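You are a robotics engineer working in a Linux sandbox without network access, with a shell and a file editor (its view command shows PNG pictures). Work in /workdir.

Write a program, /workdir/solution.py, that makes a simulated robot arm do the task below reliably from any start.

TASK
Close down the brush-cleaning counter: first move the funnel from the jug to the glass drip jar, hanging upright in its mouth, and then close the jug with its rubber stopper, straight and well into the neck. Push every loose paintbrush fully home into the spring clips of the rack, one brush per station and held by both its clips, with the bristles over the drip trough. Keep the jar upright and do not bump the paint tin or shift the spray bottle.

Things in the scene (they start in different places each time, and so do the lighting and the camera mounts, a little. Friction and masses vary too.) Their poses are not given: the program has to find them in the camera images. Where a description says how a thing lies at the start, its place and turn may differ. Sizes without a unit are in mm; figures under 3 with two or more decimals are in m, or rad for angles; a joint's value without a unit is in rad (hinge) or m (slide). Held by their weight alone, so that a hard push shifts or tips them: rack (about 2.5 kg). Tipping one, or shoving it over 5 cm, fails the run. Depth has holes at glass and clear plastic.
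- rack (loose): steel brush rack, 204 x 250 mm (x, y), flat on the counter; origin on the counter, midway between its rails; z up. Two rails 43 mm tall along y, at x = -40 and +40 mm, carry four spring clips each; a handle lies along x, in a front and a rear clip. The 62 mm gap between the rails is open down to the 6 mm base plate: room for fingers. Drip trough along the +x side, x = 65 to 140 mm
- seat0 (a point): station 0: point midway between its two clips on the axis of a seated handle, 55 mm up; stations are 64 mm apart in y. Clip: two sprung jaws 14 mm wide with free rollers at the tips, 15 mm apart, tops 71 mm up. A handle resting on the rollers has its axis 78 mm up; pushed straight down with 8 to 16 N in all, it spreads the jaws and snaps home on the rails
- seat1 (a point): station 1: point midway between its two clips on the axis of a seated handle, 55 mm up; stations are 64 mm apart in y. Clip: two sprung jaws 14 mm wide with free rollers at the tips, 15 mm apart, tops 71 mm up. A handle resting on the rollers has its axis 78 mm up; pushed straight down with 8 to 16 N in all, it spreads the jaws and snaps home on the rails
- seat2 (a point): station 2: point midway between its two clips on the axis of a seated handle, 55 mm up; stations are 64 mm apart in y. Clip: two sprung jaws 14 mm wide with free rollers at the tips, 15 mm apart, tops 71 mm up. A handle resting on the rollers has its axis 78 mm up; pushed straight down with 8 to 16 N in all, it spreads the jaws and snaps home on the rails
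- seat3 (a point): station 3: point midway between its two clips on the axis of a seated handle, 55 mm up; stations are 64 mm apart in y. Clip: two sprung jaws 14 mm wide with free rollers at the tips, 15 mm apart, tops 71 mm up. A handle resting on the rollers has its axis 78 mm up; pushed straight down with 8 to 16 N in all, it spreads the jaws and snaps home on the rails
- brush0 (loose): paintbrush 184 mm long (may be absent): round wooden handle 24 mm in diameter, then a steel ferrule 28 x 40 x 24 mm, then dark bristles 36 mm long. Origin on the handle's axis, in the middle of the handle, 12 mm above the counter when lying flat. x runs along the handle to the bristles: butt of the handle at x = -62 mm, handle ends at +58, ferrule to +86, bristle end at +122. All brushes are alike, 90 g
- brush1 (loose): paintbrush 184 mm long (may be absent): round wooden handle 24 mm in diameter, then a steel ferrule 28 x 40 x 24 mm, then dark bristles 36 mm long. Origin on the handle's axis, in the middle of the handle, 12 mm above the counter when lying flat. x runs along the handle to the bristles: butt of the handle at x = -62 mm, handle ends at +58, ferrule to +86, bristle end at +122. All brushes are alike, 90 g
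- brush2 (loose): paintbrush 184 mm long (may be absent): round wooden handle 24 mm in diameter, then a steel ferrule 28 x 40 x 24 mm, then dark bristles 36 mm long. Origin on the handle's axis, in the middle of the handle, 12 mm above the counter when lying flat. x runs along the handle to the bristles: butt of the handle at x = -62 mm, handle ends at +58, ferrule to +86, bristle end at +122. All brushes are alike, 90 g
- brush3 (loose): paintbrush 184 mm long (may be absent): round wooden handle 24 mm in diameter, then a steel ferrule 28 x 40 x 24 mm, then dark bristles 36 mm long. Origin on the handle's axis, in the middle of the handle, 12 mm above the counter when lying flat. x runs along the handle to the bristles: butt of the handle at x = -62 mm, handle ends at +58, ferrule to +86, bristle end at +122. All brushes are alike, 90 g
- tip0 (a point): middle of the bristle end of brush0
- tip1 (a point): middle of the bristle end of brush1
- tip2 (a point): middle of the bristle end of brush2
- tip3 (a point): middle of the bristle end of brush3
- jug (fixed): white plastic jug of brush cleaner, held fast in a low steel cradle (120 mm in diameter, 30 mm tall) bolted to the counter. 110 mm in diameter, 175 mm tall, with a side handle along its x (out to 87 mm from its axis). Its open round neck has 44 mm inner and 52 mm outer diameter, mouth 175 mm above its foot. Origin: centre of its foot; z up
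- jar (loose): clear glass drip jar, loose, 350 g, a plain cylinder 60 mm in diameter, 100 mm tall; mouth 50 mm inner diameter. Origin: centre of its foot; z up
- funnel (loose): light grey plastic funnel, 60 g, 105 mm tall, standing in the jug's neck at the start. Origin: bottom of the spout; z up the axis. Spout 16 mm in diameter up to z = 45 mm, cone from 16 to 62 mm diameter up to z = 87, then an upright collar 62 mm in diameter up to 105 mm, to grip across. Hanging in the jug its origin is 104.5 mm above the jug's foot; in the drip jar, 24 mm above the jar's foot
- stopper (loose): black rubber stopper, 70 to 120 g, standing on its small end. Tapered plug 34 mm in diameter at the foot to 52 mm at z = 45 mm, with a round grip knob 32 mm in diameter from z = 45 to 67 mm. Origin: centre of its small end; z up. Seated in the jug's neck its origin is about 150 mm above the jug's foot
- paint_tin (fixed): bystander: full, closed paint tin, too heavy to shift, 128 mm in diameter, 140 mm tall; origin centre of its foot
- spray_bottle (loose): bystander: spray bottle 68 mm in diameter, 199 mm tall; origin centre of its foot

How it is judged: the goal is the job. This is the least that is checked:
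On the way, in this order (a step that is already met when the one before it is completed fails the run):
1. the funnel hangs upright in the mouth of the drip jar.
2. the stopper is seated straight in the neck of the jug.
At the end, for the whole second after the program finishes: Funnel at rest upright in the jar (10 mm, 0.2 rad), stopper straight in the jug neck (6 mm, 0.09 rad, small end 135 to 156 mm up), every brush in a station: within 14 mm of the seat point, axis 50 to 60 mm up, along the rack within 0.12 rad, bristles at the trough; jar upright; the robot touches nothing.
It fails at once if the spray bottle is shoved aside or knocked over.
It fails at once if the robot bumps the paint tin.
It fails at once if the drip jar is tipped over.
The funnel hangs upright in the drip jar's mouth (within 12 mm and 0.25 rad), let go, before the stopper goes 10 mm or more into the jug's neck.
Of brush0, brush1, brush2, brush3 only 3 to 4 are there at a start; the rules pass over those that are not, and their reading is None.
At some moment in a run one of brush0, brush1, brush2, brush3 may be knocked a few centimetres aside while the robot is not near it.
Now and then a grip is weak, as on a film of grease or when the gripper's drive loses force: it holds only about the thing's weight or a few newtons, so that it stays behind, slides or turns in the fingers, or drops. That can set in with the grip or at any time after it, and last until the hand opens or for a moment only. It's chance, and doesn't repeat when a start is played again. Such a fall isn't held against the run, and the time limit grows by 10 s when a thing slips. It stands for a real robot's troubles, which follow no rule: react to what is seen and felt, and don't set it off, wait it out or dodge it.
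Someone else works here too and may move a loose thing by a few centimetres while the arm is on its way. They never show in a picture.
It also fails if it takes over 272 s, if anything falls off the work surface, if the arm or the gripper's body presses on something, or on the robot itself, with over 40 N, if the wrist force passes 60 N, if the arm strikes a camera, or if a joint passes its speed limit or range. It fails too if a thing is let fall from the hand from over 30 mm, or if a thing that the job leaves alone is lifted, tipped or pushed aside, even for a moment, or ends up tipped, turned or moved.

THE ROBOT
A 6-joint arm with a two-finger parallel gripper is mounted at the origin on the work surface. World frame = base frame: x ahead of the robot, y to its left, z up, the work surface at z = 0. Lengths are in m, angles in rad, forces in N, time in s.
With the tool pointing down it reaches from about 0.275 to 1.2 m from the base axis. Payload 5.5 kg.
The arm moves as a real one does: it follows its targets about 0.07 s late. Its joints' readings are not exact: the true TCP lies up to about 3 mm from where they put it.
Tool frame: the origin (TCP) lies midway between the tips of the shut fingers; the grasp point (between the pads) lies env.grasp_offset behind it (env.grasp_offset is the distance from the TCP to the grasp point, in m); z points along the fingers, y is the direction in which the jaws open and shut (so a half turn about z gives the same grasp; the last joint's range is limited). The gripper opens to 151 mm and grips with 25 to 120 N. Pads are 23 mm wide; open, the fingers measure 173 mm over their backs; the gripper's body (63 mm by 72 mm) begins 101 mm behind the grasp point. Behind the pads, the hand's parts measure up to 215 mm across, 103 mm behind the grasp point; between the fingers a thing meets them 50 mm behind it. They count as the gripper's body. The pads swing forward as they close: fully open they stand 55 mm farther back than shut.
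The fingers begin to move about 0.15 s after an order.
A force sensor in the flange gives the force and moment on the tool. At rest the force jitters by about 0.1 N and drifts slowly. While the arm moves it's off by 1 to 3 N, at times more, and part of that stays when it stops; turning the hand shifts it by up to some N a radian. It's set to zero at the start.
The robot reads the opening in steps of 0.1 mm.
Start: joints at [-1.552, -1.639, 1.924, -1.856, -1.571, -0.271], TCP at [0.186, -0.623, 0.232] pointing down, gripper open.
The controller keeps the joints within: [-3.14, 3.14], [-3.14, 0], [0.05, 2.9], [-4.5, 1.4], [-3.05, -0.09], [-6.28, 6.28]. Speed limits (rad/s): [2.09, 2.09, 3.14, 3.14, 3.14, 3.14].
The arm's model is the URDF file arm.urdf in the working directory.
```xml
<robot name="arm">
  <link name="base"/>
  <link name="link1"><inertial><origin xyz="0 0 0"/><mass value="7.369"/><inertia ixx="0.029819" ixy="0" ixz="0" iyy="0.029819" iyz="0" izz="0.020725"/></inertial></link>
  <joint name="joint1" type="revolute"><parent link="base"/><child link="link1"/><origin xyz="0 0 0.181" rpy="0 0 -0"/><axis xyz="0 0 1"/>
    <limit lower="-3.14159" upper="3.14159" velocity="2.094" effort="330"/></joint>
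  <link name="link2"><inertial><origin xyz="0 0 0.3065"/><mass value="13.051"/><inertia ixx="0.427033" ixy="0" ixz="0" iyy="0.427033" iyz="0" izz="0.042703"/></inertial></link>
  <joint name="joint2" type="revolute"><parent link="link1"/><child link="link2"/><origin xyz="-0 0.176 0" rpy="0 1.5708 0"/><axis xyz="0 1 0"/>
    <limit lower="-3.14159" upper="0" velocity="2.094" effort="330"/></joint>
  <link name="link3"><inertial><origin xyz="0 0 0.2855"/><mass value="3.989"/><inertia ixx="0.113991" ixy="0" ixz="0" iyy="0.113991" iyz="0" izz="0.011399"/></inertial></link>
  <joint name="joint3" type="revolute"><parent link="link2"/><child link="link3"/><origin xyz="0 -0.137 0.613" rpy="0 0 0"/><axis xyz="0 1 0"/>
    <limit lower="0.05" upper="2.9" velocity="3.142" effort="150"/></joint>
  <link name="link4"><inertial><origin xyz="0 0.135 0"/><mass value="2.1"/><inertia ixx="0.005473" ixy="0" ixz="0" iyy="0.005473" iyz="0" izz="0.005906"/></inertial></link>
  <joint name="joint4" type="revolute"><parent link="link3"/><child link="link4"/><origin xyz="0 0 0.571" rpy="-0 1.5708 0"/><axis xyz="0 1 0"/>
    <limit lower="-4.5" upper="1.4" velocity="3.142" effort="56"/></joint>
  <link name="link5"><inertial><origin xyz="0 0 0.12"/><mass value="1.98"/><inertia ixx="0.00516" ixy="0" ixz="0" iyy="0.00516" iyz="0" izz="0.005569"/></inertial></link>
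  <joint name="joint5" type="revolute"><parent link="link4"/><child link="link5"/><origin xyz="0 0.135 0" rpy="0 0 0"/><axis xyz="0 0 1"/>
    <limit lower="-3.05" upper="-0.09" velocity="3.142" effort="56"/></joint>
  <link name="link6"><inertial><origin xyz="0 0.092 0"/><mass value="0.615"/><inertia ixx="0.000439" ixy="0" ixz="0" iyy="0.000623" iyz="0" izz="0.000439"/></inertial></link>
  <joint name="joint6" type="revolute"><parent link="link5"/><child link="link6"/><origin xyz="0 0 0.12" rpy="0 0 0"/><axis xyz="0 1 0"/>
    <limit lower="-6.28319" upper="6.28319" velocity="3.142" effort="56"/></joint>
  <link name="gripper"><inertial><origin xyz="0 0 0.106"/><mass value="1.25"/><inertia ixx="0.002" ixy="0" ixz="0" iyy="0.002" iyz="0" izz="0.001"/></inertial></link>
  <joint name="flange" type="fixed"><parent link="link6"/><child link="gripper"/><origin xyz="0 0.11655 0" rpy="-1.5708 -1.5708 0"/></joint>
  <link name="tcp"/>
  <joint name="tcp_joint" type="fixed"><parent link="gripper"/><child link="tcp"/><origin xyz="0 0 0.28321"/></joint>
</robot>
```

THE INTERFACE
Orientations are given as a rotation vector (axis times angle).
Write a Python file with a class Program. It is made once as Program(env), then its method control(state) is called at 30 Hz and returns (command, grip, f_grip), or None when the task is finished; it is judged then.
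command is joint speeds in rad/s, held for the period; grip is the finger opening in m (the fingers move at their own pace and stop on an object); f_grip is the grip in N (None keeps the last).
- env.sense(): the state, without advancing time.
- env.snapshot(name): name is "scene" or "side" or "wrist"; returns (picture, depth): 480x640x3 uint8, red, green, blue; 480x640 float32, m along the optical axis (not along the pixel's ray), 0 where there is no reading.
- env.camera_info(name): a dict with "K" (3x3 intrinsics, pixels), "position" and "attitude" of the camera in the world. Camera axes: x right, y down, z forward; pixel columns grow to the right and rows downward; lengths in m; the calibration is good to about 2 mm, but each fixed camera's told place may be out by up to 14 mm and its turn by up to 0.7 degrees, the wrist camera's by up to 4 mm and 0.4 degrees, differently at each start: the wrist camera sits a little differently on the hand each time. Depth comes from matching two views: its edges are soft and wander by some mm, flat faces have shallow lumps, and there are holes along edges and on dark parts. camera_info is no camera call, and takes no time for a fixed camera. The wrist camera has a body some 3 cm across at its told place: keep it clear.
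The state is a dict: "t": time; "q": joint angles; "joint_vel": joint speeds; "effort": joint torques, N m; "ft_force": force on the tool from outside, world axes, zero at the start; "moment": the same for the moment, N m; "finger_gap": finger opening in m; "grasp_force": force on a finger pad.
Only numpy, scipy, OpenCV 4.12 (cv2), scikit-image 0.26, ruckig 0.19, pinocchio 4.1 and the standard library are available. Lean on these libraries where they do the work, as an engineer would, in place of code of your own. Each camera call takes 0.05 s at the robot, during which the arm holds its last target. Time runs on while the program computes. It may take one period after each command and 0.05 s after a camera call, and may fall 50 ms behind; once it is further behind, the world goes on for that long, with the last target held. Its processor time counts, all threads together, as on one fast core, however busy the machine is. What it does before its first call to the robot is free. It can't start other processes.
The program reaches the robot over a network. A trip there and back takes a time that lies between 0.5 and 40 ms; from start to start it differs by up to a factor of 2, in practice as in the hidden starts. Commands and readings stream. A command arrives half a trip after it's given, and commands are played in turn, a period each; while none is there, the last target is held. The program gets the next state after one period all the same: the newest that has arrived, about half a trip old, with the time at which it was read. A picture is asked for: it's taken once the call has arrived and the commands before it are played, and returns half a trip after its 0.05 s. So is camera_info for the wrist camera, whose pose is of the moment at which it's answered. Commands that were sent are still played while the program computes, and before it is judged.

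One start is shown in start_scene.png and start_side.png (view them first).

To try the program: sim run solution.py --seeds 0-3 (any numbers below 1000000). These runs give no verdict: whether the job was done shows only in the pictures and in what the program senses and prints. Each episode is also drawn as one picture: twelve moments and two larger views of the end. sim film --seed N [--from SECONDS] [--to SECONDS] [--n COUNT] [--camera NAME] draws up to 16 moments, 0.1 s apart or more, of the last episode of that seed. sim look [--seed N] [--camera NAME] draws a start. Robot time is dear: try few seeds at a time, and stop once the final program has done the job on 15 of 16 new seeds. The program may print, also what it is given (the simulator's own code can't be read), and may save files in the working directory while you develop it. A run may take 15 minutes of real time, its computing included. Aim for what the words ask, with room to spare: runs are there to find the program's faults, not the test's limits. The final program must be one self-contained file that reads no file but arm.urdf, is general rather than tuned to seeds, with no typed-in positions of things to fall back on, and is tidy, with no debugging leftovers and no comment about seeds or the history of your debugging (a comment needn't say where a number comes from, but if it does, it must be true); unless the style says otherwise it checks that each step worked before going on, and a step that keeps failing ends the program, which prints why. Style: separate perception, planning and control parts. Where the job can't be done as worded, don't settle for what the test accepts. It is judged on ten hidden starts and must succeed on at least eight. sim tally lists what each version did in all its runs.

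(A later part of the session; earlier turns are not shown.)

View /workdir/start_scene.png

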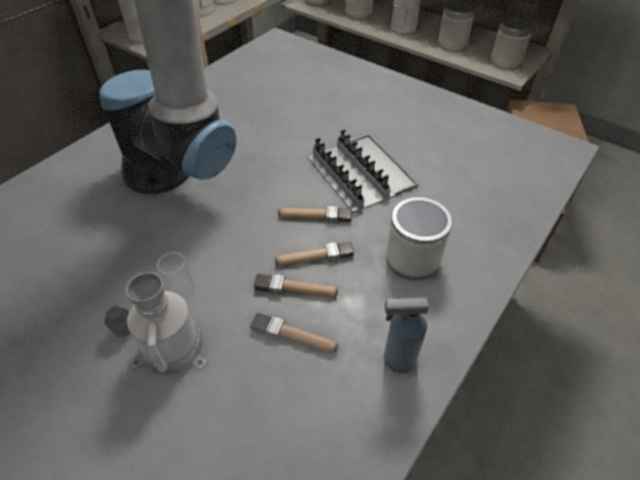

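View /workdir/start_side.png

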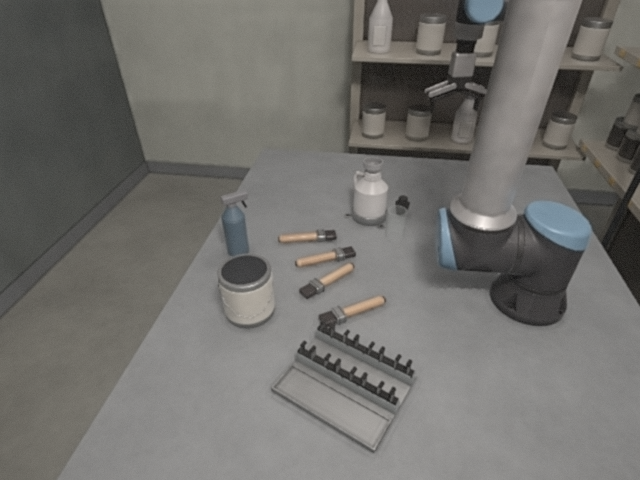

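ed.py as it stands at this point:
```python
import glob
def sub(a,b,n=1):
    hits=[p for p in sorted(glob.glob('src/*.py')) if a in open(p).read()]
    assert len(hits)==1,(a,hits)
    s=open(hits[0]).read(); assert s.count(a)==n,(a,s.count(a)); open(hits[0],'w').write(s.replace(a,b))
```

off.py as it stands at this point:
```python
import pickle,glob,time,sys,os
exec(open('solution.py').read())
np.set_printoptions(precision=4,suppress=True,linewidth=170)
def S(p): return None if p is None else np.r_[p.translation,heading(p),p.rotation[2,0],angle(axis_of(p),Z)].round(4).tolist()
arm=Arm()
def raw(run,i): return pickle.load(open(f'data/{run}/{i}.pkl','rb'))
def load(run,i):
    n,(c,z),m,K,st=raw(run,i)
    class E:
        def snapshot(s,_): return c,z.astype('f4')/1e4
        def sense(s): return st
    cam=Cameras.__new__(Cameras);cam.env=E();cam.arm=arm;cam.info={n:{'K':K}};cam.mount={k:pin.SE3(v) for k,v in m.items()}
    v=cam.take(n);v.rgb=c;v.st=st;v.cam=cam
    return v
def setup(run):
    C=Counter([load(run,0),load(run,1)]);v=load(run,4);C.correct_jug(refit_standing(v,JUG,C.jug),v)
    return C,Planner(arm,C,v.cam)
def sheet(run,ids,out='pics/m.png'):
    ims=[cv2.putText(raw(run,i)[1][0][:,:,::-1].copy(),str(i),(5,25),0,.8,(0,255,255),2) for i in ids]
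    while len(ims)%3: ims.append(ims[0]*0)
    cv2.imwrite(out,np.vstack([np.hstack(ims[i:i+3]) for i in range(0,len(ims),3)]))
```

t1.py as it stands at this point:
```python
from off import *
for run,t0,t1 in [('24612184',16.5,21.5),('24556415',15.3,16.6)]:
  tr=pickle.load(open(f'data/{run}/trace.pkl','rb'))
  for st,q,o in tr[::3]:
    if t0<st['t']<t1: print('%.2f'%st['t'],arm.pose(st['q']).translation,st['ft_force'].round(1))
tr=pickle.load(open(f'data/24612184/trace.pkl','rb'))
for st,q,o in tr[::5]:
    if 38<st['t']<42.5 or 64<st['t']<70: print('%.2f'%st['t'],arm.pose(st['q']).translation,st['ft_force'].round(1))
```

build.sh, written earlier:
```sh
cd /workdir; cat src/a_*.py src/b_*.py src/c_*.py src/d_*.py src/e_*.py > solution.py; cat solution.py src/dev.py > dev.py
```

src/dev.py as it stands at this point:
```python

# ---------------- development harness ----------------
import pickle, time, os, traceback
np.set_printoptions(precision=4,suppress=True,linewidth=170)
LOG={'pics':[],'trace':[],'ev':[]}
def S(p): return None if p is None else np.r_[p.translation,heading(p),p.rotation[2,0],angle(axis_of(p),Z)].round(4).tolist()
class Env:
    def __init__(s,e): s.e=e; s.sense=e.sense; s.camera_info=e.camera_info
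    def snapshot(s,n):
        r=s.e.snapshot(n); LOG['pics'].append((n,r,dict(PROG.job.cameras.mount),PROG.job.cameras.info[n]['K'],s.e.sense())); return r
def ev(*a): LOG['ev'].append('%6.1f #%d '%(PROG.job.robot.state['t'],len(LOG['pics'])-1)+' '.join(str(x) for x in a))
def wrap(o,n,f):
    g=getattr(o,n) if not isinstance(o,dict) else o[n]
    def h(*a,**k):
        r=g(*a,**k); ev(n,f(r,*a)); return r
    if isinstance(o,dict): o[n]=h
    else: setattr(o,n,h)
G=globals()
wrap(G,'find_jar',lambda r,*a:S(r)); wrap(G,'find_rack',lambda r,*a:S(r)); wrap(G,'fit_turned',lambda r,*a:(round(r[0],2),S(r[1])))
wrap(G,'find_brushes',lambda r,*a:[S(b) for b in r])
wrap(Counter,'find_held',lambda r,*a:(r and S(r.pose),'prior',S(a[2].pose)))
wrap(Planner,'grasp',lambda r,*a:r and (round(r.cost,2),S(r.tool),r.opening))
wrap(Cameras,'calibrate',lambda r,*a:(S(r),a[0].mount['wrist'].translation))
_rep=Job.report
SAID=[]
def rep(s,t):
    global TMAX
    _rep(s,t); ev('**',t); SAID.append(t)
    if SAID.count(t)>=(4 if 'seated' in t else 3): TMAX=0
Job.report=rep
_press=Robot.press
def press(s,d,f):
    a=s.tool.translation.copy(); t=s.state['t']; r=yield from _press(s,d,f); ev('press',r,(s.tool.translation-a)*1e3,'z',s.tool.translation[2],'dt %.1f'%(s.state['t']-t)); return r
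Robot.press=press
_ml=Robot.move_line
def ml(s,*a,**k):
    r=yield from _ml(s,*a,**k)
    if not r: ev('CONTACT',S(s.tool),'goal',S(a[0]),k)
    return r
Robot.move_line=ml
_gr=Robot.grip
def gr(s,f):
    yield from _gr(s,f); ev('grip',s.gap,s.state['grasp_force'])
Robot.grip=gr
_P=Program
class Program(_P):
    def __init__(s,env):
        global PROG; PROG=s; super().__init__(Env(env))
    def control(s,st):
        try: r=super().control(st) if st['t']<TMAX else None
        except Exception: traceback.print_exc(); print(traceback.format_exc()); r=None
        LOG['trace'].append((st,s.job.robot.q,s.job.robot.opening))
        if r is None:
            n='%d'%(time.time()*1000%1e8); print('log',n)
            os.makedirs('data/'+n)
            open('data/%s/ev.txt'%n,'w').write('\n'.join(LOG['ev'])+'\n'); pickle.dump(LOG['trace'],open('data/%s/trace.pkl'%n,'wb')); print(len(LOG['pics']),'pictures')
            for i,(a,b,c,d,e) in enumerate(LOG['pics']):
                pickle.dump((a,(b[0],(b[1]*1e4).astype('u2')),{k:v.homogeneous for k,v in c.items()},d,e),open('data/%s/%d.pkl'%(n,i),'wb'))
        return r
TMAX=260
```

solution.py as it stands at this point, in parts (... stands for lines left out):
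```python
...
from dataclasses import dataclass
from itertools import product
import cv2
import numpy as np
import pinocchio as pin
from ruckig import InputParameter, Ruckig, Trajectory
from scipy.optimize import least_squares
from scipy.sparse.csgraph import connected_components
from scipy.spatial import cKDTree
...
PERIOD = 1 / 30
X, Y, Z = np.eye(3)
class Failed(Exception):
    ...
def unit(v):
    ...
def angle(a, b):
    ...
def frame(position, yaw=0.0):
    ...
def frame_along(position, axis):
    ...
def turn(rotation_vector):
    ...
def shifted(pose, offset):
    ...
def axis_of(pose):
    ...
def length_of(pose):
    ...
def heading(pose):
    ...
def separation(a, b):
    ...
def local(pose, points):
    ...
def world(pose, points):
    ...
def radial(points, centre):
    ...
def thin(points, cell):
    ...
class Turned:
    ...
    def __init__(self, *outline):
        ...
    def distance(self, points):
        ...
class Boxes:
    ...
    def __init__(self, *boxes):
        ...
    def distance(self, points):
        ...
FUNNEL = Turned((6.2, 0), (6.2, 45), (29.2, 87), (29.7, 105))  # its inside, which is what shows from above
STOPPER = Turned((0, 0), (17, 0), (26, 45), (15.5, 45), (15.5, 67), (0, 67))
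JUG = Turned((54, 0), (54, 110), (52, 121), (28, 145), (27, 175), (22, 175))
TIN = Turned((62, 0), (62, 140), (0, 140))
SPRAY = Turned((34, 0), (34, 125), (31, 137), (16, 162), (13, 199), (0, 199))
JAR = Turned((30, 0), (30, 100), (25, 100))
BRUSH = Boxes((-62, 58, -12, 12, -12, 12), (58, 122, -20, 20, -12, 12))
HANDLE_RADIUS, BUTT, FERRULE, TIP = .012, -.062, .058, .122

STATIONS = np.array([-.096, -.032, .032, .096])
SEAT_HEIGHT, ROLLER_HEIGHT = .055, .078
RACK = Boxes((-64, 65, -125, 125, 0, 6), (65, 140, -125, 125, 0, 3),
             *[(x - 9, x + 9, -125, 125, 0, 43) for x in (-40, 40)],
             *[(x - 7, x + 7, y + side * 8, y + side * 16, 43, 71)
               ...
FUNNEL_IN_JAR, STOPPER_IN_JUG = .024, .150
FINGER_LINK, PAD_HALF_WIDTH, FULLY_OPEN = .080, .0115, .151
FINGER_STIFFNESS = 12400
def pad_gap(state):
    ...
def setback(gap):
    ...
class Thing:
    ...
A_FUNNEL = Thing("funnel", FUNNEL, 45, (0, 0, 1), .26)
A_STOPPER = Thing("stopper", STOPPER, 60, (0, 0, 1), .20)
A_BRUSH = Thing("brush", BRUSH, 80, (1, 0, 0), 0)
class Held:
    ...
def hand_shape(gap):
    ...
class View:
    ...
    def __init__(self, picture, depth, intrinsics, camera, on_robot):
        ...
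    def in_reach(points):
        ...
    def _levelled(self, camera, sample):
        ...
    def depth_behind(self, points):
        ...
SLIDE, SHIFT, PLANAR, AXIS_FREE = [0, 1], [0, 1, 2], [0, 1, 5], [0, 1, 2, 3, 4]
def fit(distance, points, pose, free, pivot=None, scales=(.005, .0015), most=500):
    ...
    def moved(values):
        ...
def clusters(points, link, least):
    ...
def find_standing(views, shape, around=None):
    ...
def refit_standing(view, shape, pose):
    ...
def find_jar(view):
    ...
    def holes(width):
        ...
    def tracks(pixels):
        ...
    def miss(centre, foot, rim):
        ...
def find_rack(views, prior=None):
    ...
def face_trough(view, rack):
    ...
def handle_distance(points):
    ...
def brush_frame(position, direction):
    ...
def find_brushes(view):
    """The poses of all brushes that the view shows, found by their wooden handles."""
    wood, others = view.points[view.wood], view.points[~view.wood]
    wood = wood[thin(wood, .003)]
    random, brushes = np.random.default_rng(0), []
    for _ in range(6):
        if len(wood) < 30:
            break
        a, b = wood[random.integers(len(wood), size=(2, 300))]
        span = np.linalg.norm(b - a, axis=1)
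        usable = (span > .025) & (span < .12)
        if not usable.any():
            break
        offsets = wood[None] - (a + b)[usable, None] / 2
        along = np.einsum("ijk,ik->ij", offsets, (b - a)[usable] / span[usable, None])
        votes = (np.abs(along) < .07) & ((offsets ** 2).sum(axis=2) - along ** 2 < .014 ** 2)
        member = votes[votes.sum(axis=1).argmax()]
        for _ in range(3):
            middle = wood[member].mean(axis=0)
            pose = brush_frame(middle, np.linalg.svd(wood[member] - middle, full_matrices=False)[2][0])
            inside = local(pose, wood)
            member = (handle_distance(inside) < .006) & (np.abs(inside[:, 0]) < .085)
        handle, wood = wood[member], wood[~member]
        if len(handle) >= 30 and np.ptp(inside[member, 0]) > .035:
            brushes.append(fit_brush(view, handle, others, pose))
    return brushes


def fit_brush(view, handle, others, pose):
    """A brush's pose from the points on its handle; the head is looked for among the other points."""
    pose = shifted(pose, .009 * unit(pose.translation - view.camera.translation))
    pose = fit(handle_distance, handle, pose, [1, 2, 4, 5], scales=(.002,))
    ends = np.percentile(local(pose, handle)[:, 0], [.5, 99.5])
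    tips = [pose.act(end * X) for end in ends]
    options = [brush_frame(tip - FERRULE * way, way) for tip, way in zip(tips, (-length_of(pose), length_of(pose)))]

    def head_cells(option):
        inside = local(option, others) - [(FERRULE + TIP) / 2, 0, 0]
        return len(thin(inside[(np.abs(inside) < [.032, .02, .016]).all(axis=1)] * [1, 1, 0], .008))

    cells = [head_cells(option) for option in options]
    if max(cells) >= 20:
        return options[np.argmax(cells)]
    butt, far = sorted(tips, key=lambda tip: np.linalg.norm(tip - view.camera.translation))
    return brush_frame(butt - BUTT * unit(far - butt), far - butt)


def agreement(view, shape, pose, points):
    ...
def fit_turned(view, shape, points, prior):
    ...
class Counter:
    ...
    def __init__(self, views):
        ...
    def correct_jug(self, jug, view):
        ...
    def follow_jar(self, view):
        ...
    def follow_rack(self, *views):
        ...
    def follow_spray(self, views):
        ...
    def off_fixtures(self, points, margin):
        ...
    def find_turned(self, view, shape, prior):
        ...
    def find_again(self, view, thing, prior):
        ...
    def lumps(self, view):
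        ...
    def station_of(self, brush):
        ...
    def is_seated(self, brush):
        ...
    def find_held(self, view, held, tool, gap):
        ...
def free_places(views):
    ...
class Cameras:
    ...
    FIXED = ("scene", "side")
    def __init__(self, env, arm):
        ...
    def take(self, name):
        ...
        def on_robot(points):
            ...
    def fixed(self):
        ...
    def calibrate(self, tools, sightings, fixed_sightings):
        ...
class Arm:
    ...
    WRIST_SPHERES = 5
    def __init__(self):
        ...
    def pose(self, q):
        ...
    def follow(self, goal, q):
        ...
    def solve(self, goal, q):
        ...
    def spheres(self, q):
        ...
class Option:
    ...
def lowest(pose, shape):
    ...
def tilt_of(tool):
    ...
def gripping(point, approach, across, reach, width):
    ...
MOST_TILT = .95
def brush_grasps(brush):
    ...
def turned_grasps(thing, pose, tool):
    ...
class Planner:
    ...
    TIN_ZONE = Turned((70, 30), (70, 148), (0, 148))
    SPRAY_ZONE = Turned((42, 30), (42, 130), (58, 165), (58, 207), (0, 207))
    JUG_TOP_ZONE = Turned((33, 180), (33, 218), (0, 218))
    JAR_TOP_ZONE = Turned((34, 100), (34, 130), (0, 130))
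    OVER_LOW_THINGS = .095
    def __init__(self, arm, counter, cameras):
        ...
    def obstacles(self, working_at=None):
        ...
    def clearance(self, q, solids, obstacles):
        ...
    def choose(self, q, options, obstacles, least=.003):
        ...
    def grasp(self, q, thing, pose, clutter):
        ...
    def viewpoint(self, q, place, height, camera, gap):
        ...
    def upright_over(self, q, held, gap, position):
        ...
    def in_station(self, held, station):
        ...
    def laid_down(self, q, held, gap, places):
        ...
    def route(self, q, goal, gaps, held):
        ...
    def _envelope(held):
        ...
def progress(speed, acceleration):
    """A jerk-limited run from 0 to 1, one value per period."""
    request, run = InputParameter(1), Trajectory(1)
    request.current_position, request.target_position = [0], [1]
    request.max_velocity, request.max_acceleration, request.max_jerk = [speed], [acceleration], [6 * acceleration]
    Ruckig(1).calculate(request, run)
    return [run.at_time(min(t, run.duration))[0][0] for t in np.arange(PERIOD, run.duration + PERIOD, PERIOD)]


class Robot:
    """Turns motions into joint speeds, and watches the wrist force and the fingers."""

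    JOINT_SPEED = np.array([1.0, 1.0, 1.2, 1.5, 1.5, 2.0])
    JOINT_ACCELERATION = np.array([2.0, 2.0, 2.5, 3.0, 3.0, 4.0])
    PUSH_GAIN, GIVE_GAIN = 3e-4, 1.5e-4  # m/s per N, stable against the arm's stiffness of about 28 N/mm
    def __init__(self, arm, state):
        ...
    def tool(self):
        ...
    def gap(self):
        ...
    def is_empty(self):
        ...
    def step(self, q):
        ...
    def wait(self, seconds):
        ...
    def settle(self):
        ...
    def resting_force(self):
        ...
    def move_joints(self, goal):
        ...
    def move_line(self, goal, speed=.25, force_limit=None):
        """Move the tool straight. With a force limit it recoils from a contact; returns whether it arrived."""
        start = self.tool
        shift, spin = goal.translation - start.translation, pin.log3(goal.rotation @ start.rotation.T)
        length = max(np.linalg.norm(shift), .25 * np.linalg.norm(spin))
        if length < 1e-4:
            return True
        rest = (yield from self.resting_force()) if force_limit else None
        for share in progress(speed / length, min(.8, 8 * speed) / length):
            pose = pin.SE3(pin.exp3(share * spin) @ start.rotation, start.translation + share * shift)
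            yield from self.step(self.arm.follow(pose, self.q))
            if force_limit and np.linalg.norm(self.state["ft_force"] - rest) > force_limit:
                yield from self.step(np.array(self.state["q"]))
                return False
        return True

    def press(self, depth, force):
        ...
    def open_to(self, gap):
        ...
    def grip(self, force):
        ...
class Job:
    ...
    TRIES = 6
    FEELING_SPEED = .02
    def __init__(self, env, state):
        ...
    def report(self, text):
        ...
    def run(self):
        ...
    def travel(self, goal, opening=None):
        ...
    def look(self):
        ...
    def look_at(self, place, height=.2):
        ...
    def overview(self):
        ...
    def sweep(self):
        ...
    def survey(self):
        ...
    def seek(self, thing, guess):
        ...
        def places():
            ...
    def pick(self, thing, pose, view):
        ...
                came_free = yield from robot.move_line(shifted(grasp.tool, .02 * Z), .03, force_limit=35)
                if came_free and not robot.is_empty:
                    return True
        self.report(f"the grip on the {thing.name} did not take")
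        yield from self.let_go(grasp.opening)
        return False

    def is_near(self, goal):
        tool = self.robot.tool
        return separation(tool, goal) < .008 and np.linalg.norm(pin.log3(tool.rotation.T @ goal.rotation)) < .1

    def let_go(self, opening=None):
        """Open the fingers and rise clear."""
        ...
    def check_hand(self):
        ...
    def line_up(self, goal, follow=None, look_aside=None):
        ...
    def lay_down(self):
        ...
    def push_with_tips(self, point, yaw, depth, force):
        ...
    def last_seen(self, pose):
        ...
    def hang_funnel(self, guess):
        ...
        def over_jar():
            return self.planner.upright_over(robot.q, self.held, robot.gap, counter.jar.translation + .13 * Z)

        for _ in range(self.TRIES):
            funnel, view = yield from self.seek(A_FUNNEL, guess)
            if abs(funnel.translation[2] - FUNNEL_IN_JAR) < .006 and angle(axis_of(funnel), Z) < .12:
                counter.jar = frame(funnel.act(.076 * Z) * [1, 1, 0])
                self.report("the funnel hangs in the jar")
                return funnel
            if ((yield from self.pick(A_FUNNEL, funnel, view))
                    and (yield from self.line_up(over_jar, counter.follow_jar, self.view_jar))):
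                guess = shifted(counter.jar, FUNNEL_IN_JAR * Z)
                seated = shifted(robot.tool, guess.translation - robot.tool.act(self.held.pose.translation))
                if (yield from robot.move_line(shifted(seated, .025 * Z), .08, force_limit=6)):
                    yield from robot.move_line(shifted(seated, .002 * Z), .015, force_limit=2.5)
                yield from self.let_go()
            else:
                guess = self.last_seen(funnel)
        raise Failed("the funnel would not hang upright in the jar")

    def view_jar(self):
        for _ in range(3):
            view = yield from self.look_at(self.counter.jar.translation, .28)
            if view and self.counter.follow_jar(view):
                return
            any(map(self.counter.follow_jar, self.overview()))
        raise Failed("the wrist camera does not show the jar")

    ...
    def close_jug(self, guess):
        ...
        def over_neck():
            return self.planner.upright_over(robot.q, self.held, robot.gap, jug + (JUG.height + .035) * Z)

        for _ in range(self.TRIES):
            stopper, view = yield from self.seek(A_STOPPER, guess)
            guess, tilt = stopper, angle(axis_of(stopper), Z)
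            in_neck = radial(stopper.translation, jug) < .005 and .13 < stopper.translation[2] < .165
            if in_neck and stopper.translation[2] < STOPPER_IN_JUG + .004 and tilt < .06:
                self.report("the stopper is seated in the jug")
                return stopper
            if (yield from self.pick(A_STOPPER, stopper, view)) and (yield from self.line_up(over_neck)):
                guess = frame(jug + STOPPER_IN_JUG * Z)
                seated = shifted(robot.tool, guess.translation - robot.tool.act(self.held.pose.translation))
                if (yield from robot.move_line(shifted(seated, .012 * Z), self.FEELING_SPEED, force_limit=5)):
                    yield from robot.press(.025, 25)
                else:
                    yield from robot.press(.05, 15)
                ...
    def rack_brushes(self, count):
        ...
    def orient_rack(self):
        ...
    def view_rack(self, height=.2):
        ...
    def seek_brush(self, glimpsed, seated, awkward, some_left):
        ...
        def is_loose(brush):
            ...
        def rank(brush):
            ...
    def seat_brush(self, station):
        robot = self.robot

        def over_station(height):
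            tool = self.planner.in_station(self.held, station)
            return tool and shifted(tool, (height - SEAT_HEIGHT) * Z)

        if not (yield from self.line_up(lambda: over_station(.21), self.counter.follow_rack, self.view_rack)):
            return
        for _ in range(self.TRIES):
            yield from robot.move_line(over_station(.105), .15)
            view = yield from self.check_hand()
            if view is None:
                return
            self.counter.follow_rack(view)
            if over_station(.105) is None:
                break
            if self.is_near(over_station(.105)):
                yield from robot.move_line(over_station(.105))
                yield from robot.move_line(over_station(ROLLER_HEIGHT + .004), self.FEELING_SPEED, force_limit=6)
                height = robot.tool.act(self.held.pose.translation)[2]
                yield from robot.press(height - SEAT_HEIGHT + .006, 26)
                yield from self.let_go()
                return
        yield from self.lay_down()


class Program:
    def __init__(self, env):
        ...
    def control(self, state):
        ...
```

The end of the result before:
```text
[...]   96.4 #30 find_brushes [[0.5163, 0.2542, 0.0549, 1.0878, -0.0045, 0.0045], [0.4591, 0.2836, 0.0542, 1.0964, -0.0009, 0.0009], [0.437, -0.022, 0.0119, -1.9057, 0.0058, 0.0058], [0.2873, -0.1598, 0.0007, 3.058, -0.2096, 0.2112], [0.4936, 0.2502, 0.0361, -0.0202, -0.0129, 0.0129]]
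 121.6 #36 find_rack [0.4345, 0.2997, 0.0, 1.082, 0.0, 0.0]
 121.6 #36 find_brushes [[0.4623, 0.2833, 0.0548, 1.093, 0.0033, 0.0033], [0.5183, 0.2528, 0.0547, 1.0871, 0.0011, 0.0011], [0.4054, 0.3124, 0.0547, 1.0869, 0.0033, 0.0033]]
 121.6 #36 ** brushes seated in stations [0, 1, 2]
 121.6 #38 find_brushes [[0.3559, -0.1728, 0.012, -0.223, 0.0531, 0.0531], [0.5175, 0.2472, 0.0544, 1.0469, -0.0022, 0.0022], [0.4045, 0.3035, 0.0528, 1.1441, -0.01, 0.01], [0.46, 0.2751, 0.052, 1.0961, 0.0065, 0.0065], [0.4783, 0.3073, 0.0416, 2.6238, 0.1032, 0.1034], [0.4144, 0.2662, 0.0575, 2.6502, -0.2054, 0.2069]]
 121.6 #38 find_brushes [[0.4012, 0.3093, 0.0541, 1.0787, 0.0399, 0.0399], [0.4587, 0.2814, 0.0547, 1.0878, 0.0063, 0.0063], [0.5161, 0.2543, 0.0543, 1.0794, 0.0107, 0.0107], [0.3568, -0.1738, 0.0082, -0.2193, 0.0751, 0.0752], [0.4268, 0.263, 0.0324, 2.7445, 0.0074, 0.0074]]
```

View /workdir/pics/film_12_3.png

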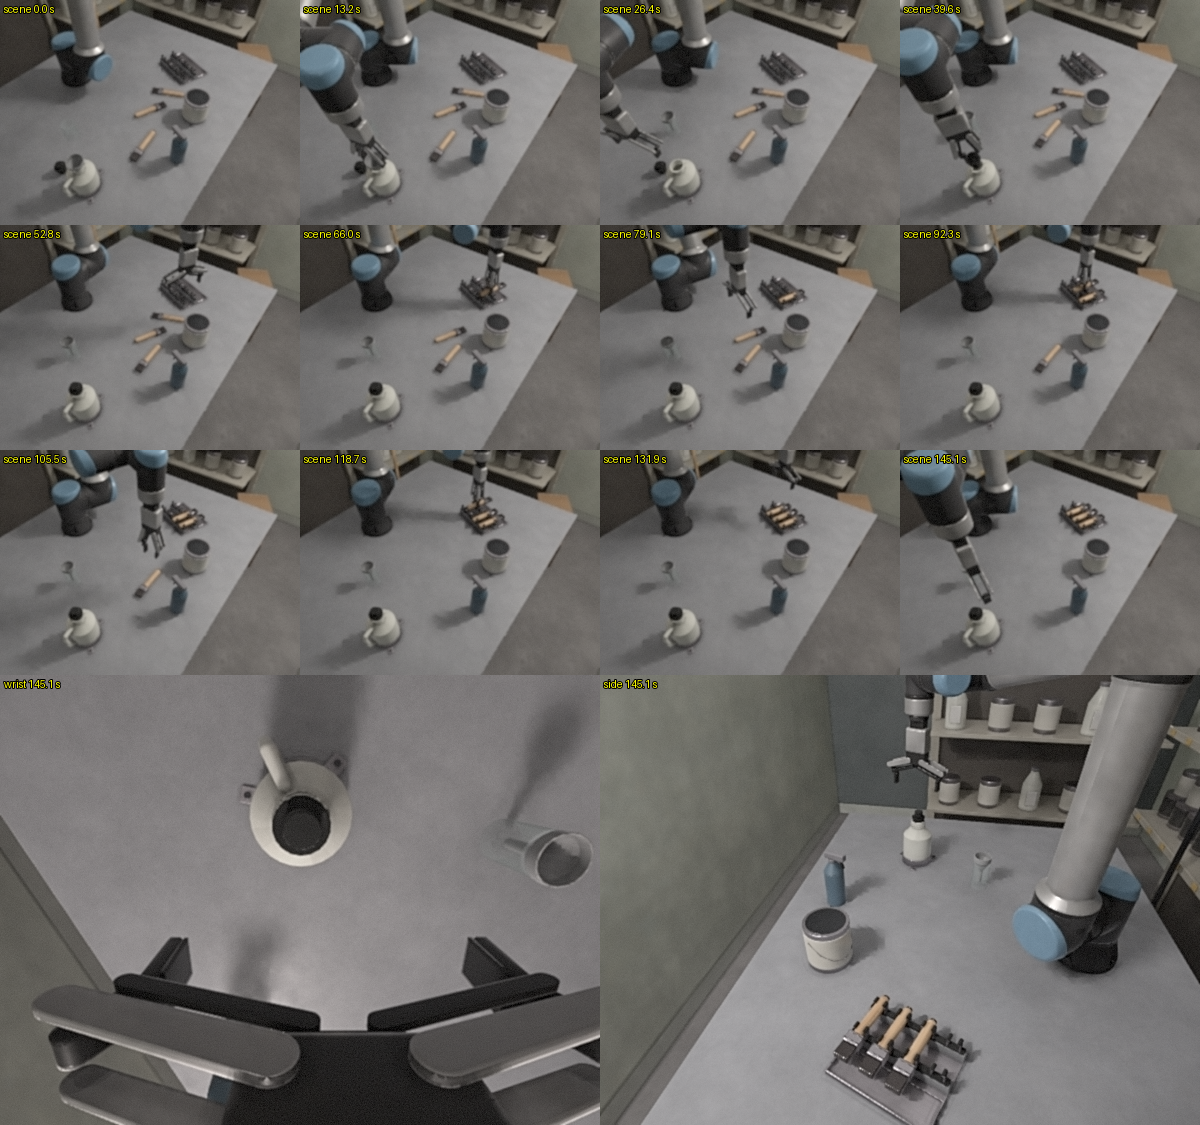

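```bash
cd /workdir; python - <<'E'
from ed import sub
sub('''        handle, wood = wood[member], wood[~member]
        if len(handle) >= 30 and np.ptp(inside[member, 0]) > .035:
            brushes.append(fit_brush(view, handle, others, pose))
    return brushes
''','''        handle, wood = wood[member], wood[~member]
        brush = fit_brush(view, handle, others, pose) if len(handle) >= 30 else None
        if brush is not None:
            brushes.append(brush)
            wood = wood[BRUSH.distance(local(brush, wood)) > .008]
    return brushes
''')
sub('''    """A brush's pose from the points on its handle; the head is looked for among the other points."""''','''    """A brush's pose from the points on its handle, or None if they make no unbroken stretch of one.

    The head is looked for among the other points.
    """''')
sub('''    ends = np.percentile(local(pose, handle)[:, 0], [.5, 99.5])
''','''    inside = local(pose, handle)
    along = inside[np.abs(handle_distance(inside)) < .004, 0]
    covered = np.histogram(along, np.arange(-.1, .1, .007))[0] >= 7
    if np.convolve(covered, np.ones(6), "valid").max() < 6:
        return None
    ends = np.percentile(along, [.5, 99.5])
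''')
sub('''                if (yield from robot.move_line(shifted(seated, .025 * Z), .08, force_limit=6)):
                    yield from robot.move_line(shifted(seated, .002 * Z), .015, force_limit=2.5)
                yield from self.let_go()
''','''XX''')
sub('''                guess = shifted(counter.jar, FUNNEL_IN_JAR * Z)
                seated = shifted(robot.tool, guess.translation - robot.tool.act(self.held.pose.translation))
XX''','''                yield from self.lower_funnel()
                guess = shifted(counter.jar, FUNNEL_IN_JAR * Z)
''')
sub('''    def view_jar(self):''','''    def lower_funnel(self):
        """Lower the funnel into the jar in stages, centring it afresh after each, and let it go just above its seat."""
        robot, counter = self.robot, self.counter
        stages = [(.105, .06, 6), (.06, .03, 4), (FUNNEL_IN_JAR + .002, .02, 2.5)]
        for _ in range(len(stages) + self.TRIES):
            height, speed, force_limit = stages[0]
            goal = self.bringing(counter.jar.translation + height * Z)
            arrived = yield from robot.move_line(goal, speed, force_limit)
            sunk = robot.tool.act(self.held.pose.translation)[2]
            if sunk < FUNNEL_IN_JAR + .008:
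                break
            if arrived:
                stages.pop(0)
            else:
                yield from robot.move_line(shifted(robot.tool, .01 * Z), .05)
            view = yield from self.check_hand()
            if view is None:
                return
            counter.follow_jar(view)
            sunk = robot.tool.act(self.held.pose.translation)[2]
            yield from robot.move_line(self.bringing(counter.jar.translation + sunk * Z), .05)
        else:
            yield from self.lay_down()
            return
        yield from self.let_go()

    def view_jar(self):''')
sub('''    def is_near(self, goal):''','''    def bringing(self, position):
        """The tool's pose, shifted so that the held thing's origin comes to the position."""
        tool = self.robot.tool
        return shifted(tool, position - tool.act(self.held.pose.translation))

    def is_near(self, goal):''')
sub('''                seated = shifted(robot.tool, guess.translation - robot.tool.act(self.held.pose.translation))
                if (yield from robot.move_line(shifted(seated, .012 * Z), self.FEELING_SPEED, force_limit=5)):
                    yield from robot.press(.025, 25)
                else:
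                    yield from robot.press(.05, 15)
''','''                yield from robot.move_line(self.bringing(guess.act(.007 * Z)), self.FEELING_SPEED, force_limit=5)
                yield from robot.press(robot.tool.translation[2] - self.bringing(guess.act(-.012 * Z)).translation[2], 22)
''')
sub("over_station(.105)","over_station(.095)",4)
sub('''        if length < 1e-4:''','''        if length < 4e-4:''')
sub("PUSH_GAIN, GIVE_GAIN = 3e-4","PUSH_GAIN, GIVE_GAIN = 3.5e-4")
sub("LOG['trace'].append((st,","st['wall']=time.time(); LOG['trace'].append((st,")
E
sh build.sh; cat > t1.py <<'E'
from off import *
for run in ['24556415','24612184']:
  for i in range(len(glob.glob(f'data/{run}/[0-9]*.pkl'))):
    v=load(run,i);t=time.time();b=find_brushes(v);print(i,raw(run,i)[0],[np.round(S(x)[:4],3).tolist() for x in b])
E
python t1.py
```

```text
0 scene [[0.626, -0.114, 0.012, -1.493], [0.511, 0.023, 0.01, 1.084], [0.557, 0.224, 0.009, -2.67]]
1 side [[0.564, 0.232, 0.01, -2.778], [0.514, 0.023, 0.011, 1.12], [0.629, -0.096, 0.011, -1.448]]
2 wrist []
3 wrist []
4 wrist []
5 wrist []
6 wrist []
7 wrist []
8 wrist []
9 wrist []
10 wrist []
11 wrist []
12 wrist [[0.608, -0.046, 0.01, -1.551]]
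13 wrist [[0.609, -0.045, 0.011, -1.57]]
14 wrist [[0.558, 0.218, 0.012, -2.724], [0.509, 0.004, 0.012, -2.007]]
15 wrist [[0.56, 0.219, 0.012, -2.73]]
16 scene [[0.513, 0.022, 0.01, 1.097], [0.607, -0.04, 0.01, -1.575], [0.557, 0.224, 0.009, -2.719]]
17 side [[0.561, 0.223, 0.01, -2.784]]
18 wrist [[0.558, 0.219, 0.012, -2.734], [0.515, 0.019, 0.012, 1.128], [0.608, -0.046, 0.012, -1.547]]
19 wrist [[0.558, 0.22, 0.012, -2.73], [0.515, 0.019, 0.012, 1.125]]
20 wrist [[0.554, 0.377, 0.208, 1.204]]
21 wrist [[0.552, 0.375, 0.105, 1.2]]
22 wrist [[0.552, 0.375, 0.055, 1.198]]
23 scene [[0.513, 0.021, 0.009, 1.076], [0.606, -0.04, 0.01, -1.55], [0.546, 0.378, 0.053, 1.196]]
24 side [[0.551, 0.375, 0.054, 1.199]]
25 wrist [[0.552, 0.374, 0.055, 1.206]]
26 wrist [[0.607, -0.045, 0.012, -1.53], [0.514, 0.018, 0.012, 1.131]]
27 wrist [[0.608, -0.046, 0.012, -1.544], [0.515, 0.019, 0.012, 1.125]]
28 wrist [[0.552, 0.374, 0.055, 1.207], [0.492, 0.398, 0.208, 1.202]]
29 wrist [[0.493, 0.398, 0.105, 1.207], [0.553, 0.375, 0.055, 1.209]]
30 wrist [[0.552, 0.375, 0.055, 1.196], [0.493, 0.398, 0.055, 1.205]]
31 scene [[0.607, -0.041, 0.01, -1.562], [0.546, 0.378, 0.054, 1.19], [0.486, 0.397, 0.054, 1.166]]
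32 side [[0.494, 0.4, 0.055, 1.203], [0.552, 0.377, 0.055, 1.225]]
33 wrist [[0.552, 0.375, 0.055, 1.192], [0.493, 0.398, 0.055, 1.209]]
34 wrist [[0.552, 0.374, 0.055, 1.206], [0.493, 0.398, 0.054, 1.217]]
35 wrist [[0.607, -0.047, 0.012, -1.539]]
36 wrist [[0.608, -0.046, 0.012, -1.537]]
37 wrist [[0.552, 0.375, 0.055, 1.215], [0.494, 0.402, 0.055, 1.209], [0.434, 0.425, 0.209, 1.2]]
38 wrist [[0.552, 0.376, 0.055, 1.205], [0.493, 0.399, 0.055, 1.204], [0.434, 0.425, 0.105, 1.206]]
39 wrist [[0.433, 0.423, 0.055, 1.202], [0.552, 0.376, 0.055, 1.212], [0.493, 0.4, 0.055, 1.203]]
40 scene [[0.488, 0.4, 0.055, 1.187], [0.547, 0.38, 0.054, 1.183], [0.428, 0.417, 0.056, 1.239]]
41 side [[0.494, 0.401, 0.055, 1.212], [0.434, 0.424, 0.056, 1.202], [0.551, 0.377, 0.054, 1.226]]
42 wrist [[0.493, 0.399, 0.055, 1.208], [0.552, 0.376, 0.055, 1.192], [0.433, 0.422, 0.055, 1.201]]
43 wrist [[0.552, 0.376, 0.055, 1.212], [0.433, 0.423, 0.055, 1.2], [0.493, 0.399, 0.055, 1.205]]
44 scene [[0.486, 0.397, 0.055, 1.181], [0.546, 0.378, 0.054, 1.198], [0.427, 0.42, 0.054, 1.254]]
45 side [[0.492, 0.399, 0.054, 1.226], [0.552, 0.377, 0.055, 1.169], [0.434, 0.425, 0.055, 1.221]]
46 wrist [[0.552, 0.375, 0.055, 1.222], [0.433, 0.423, 0.055, 1.204], [0.493, 0.399, 0.055, 1.192]]
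47 wrist [[0.552, 0.376, 0.055, 1.215], [0.493, 0.399, 0.055, 1.204], [0.433, 0.422, 0.055, 1.199]]
48 wrist [[0.493, 0.399, 0.055, 1.204], [0.552, 0.376, 0.055, 1.209], [0.433, 0.423, 0.055, 1.206]]
49 scene [[0.426, 0.414, 0.055, 1.243], [0.488, 0.401, 0.054, 1.206], [0.547, 0.381, 0.054, 1.212]]
50 side [[0.493, 0.4, 0.055, 1.178], [0.434, 0.423, 0.056, 1.216], [0.553, 0.376, 0.054, 1.211]]
51 wrist [[0.434, 0.422, 0.055, 1.196], [0.552, 0.376, 0.055, 1.206], [0.493, 0.399, 0.055, 1.201]]
52 wrist [[0.493, 0.399, 0.055, 1.198], [0.552, 0.376, 0.055, 1.211], [0.433, 0.423, 0.055, 1.201]]
53 wrist [[0.492, 0.399, 0.055, 1.19], [0.433, 0.422, 0.055, 1.198], [0.552, 0.376, 0.055, 1.213]]
54 wrist [[0.553, 0.376, 0.055, 1.216], [0.493, 0.399, 0.055, 1.206], [0.433, 0.422, 0.055, 1.207]]
55 wrist [[0.433, 0.422, 0.055, 1.199], [0.493, 0.4, 0.055, 1.207], [0.552, 0.376, 0.055, 1.212]]
56 wrist []
57 wrist []
0 scene [[0.601, 0.018, 0.01, 1.56], [0.528, 0.009, 0.01, 1.585], [0.382, -0.208, 0.012, -0.283], [0.438, -0.018, 0.011, -1.879]]
1 side [[0.453, -0.01, 0.01, -1.896], [0.39, -0.197, 0.008, -0.291], [0.611, 0.026, 0.009, 1.468], [0.542, 0.013, 0.01, 1.608]]
2 wrist [[0.379, -0.2, 0.012, -0.27], [0.603, 0.096, 0.011, 1.557]]
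3 wrist []
4 wrist []
5 wrist []
6 wrist []
7 wrist [[0.381, -0.206, 0.012, -0.271], [0.601, 0.025, 0.012, 1.516], [0.441, -0.02, 0.012, -1.897], [0.528, 0.016, 0.012, 1.621]]
8 wrist [[0.38, -0.206, 0.012, -0.28]]
9 wrist []
10 wrist []
11 wrist []
12 wrist []
13 wrist [[0.599, 0.02, 0.012, 1.551], [0.38, -0.209, 0.014, -0.263]]
14 wrist []
15 scene [[0.602, 0.018, 0.011, 1.522], [0.53, 0.01, 0.01, 1.558], [0.441, -0.017, 0.011, -1.898], [0.383, -0.206, 0.012, -0.304]]
16 side [[0.438, -0.025, 0.01, -1.937], [0.528, 0.003, 0.011, 1.611]]
17 wrist [[0.441, -0.02, 0.012, -1.896], [0.6, 0.022, 0.012, 1.537], [0.528, 0.012, 0.012, 1.599], [0.349, -0.198, 0.011, 2.868]]
18 wrist [[0.6, 0.022, 0.012, 1.526], [0.44, -0.021, 0.012, -1.896], [0.369, -0.203, 0.013, 2.868], [0.528, 0.012, 0.012, 1.609]]
19 wrist [[0.516, 0.251, 0.209, 1.071]]
20 wrist [[0.516, 0.252, 0.105, 1.076]]
21 wrist [[0.517, 0.252, 0.055, 1.088]]
22 scene [[0.529, 0.011, 0.011, 1.561], [0.442, -0.018, 0.01, -1.898], [0.356, -0.172, 0.012, -0.178], [0.515, 0.246, 0.055, 1.012]]
23 side [[0.514, 0.254, 0.054, 1.085], [0.437, -0.023, 0.01, -1.926], [0.526, 0.006, 0.011, 1.654]]
24 wrist [[0.517, 0.252, 0.055, 1.08], [0.527, 0.011, 0.012, 1.617], [0.44, -0.023, 0.013, -1.89]]
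25 wrist [[0.528, 0.012, 0.012, 1.606], [0.351, -0.174, 0.012, -0.208], [0.441, -0.021, 0.012, -1.9]]
26 wrist [[0.517, 0.252, 0.055, 1.078], [0.46, 0.281, 0.208, 1.079]]
27 wrist [[0.46, 0.282, 0.105, 1.079], [0.517, 0.252, 0.055, 1.079]]
28 wrist [[0.461, 0.282, 0.055, 1.094], [0.518, 0.252, 0.055, 1.088]]
29 scene [[0.352, -0.172, 0.011, -0.213], [0.442, -0.017, 0.009, -1.86], [0.516, 0.246, 0.055, 1.061], [0.46, 0.276, 0.054, 1.078]]
30 side [[0.516, 0.254, 0.055, 1.087], [0.459, 0.284, 0.054, 1.096], [0.436, -0.025, 0.012, -1.906]]
31 wrist [[0.518, 0.252, 0.055, 1.094], [0.461, 0.282, 0.055, 1.084]]
32 wrist [[0.518, 0.252, 0.055, 1.078], [0.461, 0.282, 0.055, 1.082], [0.44, -0.022, 0.012, -1.882]]
33 wrist [[0.441, -0.021, 0.012, -1.896]]
34 wrist [[0.518, 0.253, 0.055, 1.094], [0.462, 0.283, 0.055, 1.091], [0.407, 0.316, 0.208, 1.081]]
35 wrist [[0.519, 0.253, 0.055, 1.092], [0.461, 0.28, 0.055, 1.089], [0.405, 0.315, 0.105, 1.074]]
36 wrist [[0.462, 0.283, 0.055, 1.094], [0.518, 0.253, 0.055, 1.085], [0.405, 0.312, 0.055, 1.088]]
37 scene [[0.356, -0.173, 0.012, -0.224], [0.518, 0.247, 0.054, 1.047], [0.405, 0.304, 0.053, 1.14], [0.46, 0.275, 0.052, 1.094]]
38 side [[0.401, 0.309, 0.054, 1.08], [0.459, 0.282, 0.055, 1.089], [0.516, 0.254, 0.054, 1.08], [0.357, -0.174, 0.008, -0.22]]
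39 wrist [[0.519, 0.253, 0.055, 1.079], [0.462, 0.283, 0.055, 1.096], [0.405, 0.312, 0.055, 1.092]]
40 wrist [[0.405, 0.313, 0.055, 1.079], [0.462, 0.283, 0.055, 1.079], [0.518, 0.253, 0.055, 1.081]]
41 wrist [[0.405, 0.312, 0.055, 1.09], [0.518, 0.252, 0.055, 1.092], [0.462, 0.283, 0.055, 1.088]]
42 wrist [[0.352, -0.173, 0.012, -0.209]]
43 wrist [[0.354, -0.173, 0.012, -0.21]]
44 wrist [[0.462, 0.283, 0.055, 1.091], [0.519, 0.252, 0.055, 1.097], [0.405, 0.311, 0.055, 1.089], [0.35, 0.347, 0.208, 1.078]]
45 wrist [[0.462, 0.283, 0.055, 1.085], [0.518, 0.253, 0.055, 1.093], [0.404, 0.309, 0.055, 1.088], [0.349, 0.345, 0.105, 1.079]]
46 wrist [[0.35, 0.344, 0.054, 1.081], [0.462, 0.284, 0.055, 1.08], [0.518, 0.253, 0.055, 1.085], [0.406, 0.313, 0.055, 1.081]]
47 wrist []
48 wrist []
```

```bash
cd /workdir; python - <<'E'
from ed import sub
sub("HANDLE_RADIUS, BUTT, FERRULE, TIP = .012, -.062, .058, .122","HANDLE_RADIUS, BUTT, FERRULE, TIP = .012, -.059, .058, .122  # BUTT: where the bare wood ends")
E
sh build.sh; time sim run dev.py --seeds 10-13
```

```text
seed 10: ran (142.27 s, 7.88 s of it while the program computed)
  peaks (forces smoothed over 0.04 s; joint_speed as a share of its limit): {'wrist_N': 25.47, 'joint_speed': 0.63}; upsets: ['brush2 knocked at 16.2 s']
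  printed:
      25.9 s  the funnel hangs in the jar
      46.8 s  the stopper is seated in the jug
      50.5 s  brushes seated in stations []
      73.5 s  brushes seated in stations [0]
      86.2 s  the brush has slipped out of the fingers
      87.8 s  brushes seated in stations [0]
     111.2 s  brushes seated in stations [0, 1]
     135.4 s  brushes seated in stations [0, 1, 2]
     138.1 s  the funnel hangs in the jar
     140.4 s  the stopper is seated in the jug
     140.4 s  the counter is closed down
    log 25157542
    48 pictures
seed 11: ran (186.68 s, 12.03 s of it while the program computed)
  peaks (forces smoothed over 0.04 s; joint_speed as a share of its limit): {'wrist_N': 25.27, 'joint_speed': 0.63}; upsets: ['brush3 knocked at 23.2 s']
  printed:
      25.6 s  the funnel hangs in the jar
      53.9 s  the stopper is seated in the jug
      58.1 s  brushes seated in stations []
      81.8 s  brushes seated in stations [0]
      92.0 s  laying the brush down to grip it afresh
     102.4 s  brushes seated in stations [0]
     127.3 s  brushes seated in stations [0, 1]
     139.8 s  the brush has slipped out of the fingers
     141.4 s  brushes seated in stations [0, 1]
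     153.9 s  the brush has slipped out of the fingers
     155.5 s  brushes seated in stations [0, 1]
     179.6 s  brushes seated in stations [0, 1, 2]
     182.5 s  the funnel hangs in the jar
     184.8 s  the stopper is seated in the jug
     184.8 s  the counter is closed down
    log 25349107
    66 pictures
seed 12: ran (154.87 s, 7.92 s of it while the program computed)
  peaks (forces smoothed over 0.04 s; joint_speed as a share of its limit): {'wrist_N': 24.85, 'joint_speed': 0.63}; upsets: ['brush1 knocked at 15.1 s']
  printed:
      25.8 s  the funnel hangs in the jar
      46.5 s  the stopper is seated in the jug
      50.4 s  brushes seated in stations []
      73.6 s  brushes seated in stations [0]
      98.1 s  brushes seated in stations [0, 1]
     124.3 s  brushes seated in stations [0, 1, 2]
     148.2 s  brushes seated in stations [0, 1, 2, 3]
     150.7 s  the funnel hangs in the jar
     153.0 s  the stopper is seated in the jug
     153.0 s  the counter is closed down
    log 25163006
    47 pictures
seed 13: ran (199.03 s, 9.72 s of it while the program computed)
  peaks (forces smoothed over 0.04 s; joint_speed as a share of its limit): {'wrist_N': 25.22, 'joint_speed': 0.63}; upsets: ['jar was moved 32 mm at 10.5 s', 'brush0 knocked at 48.4 s']
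  printed:
      27.2 s  the funnel hangs in the jar
      47.8 s  the stopper is seated in the jug
      52.0 s  brushes seated in stations []
      61.7 s  laying the brush down to grip it afresh
      74.8 s  brushes seated in stations []
      98.2 s  brushes seated in stations [0]
     109.7 s  the grip on the brush did not take
     113.8 s  brushes seated in stations [0]
     138.7 s  brushes seated in stations [0, 1]
     166.0 s  brushes seated in stations [0, 1, 2]
     192.2 s  brushes seated in stations [0, 1, 2, 3]
     194.8 s  the funnel hangs in the jar
     197.1 s  the stopper is seated in the jug
     197.1 s  the counter is closed down
    log 25317840
    61 pictures
seed 10 drawn, picture: /workdir/pics/film_16_10.png
seed 11 drawn, picture: /workdir/pics/film_16_11.png
seed 12 drawn, picture: /workdir/pics/film_16_12.png
seed 13 drawn, picture: /workdir/pics/film_16_13.png
4 run

real	11m0.411s
user	0m0.025s
sys	0m0.004s
```

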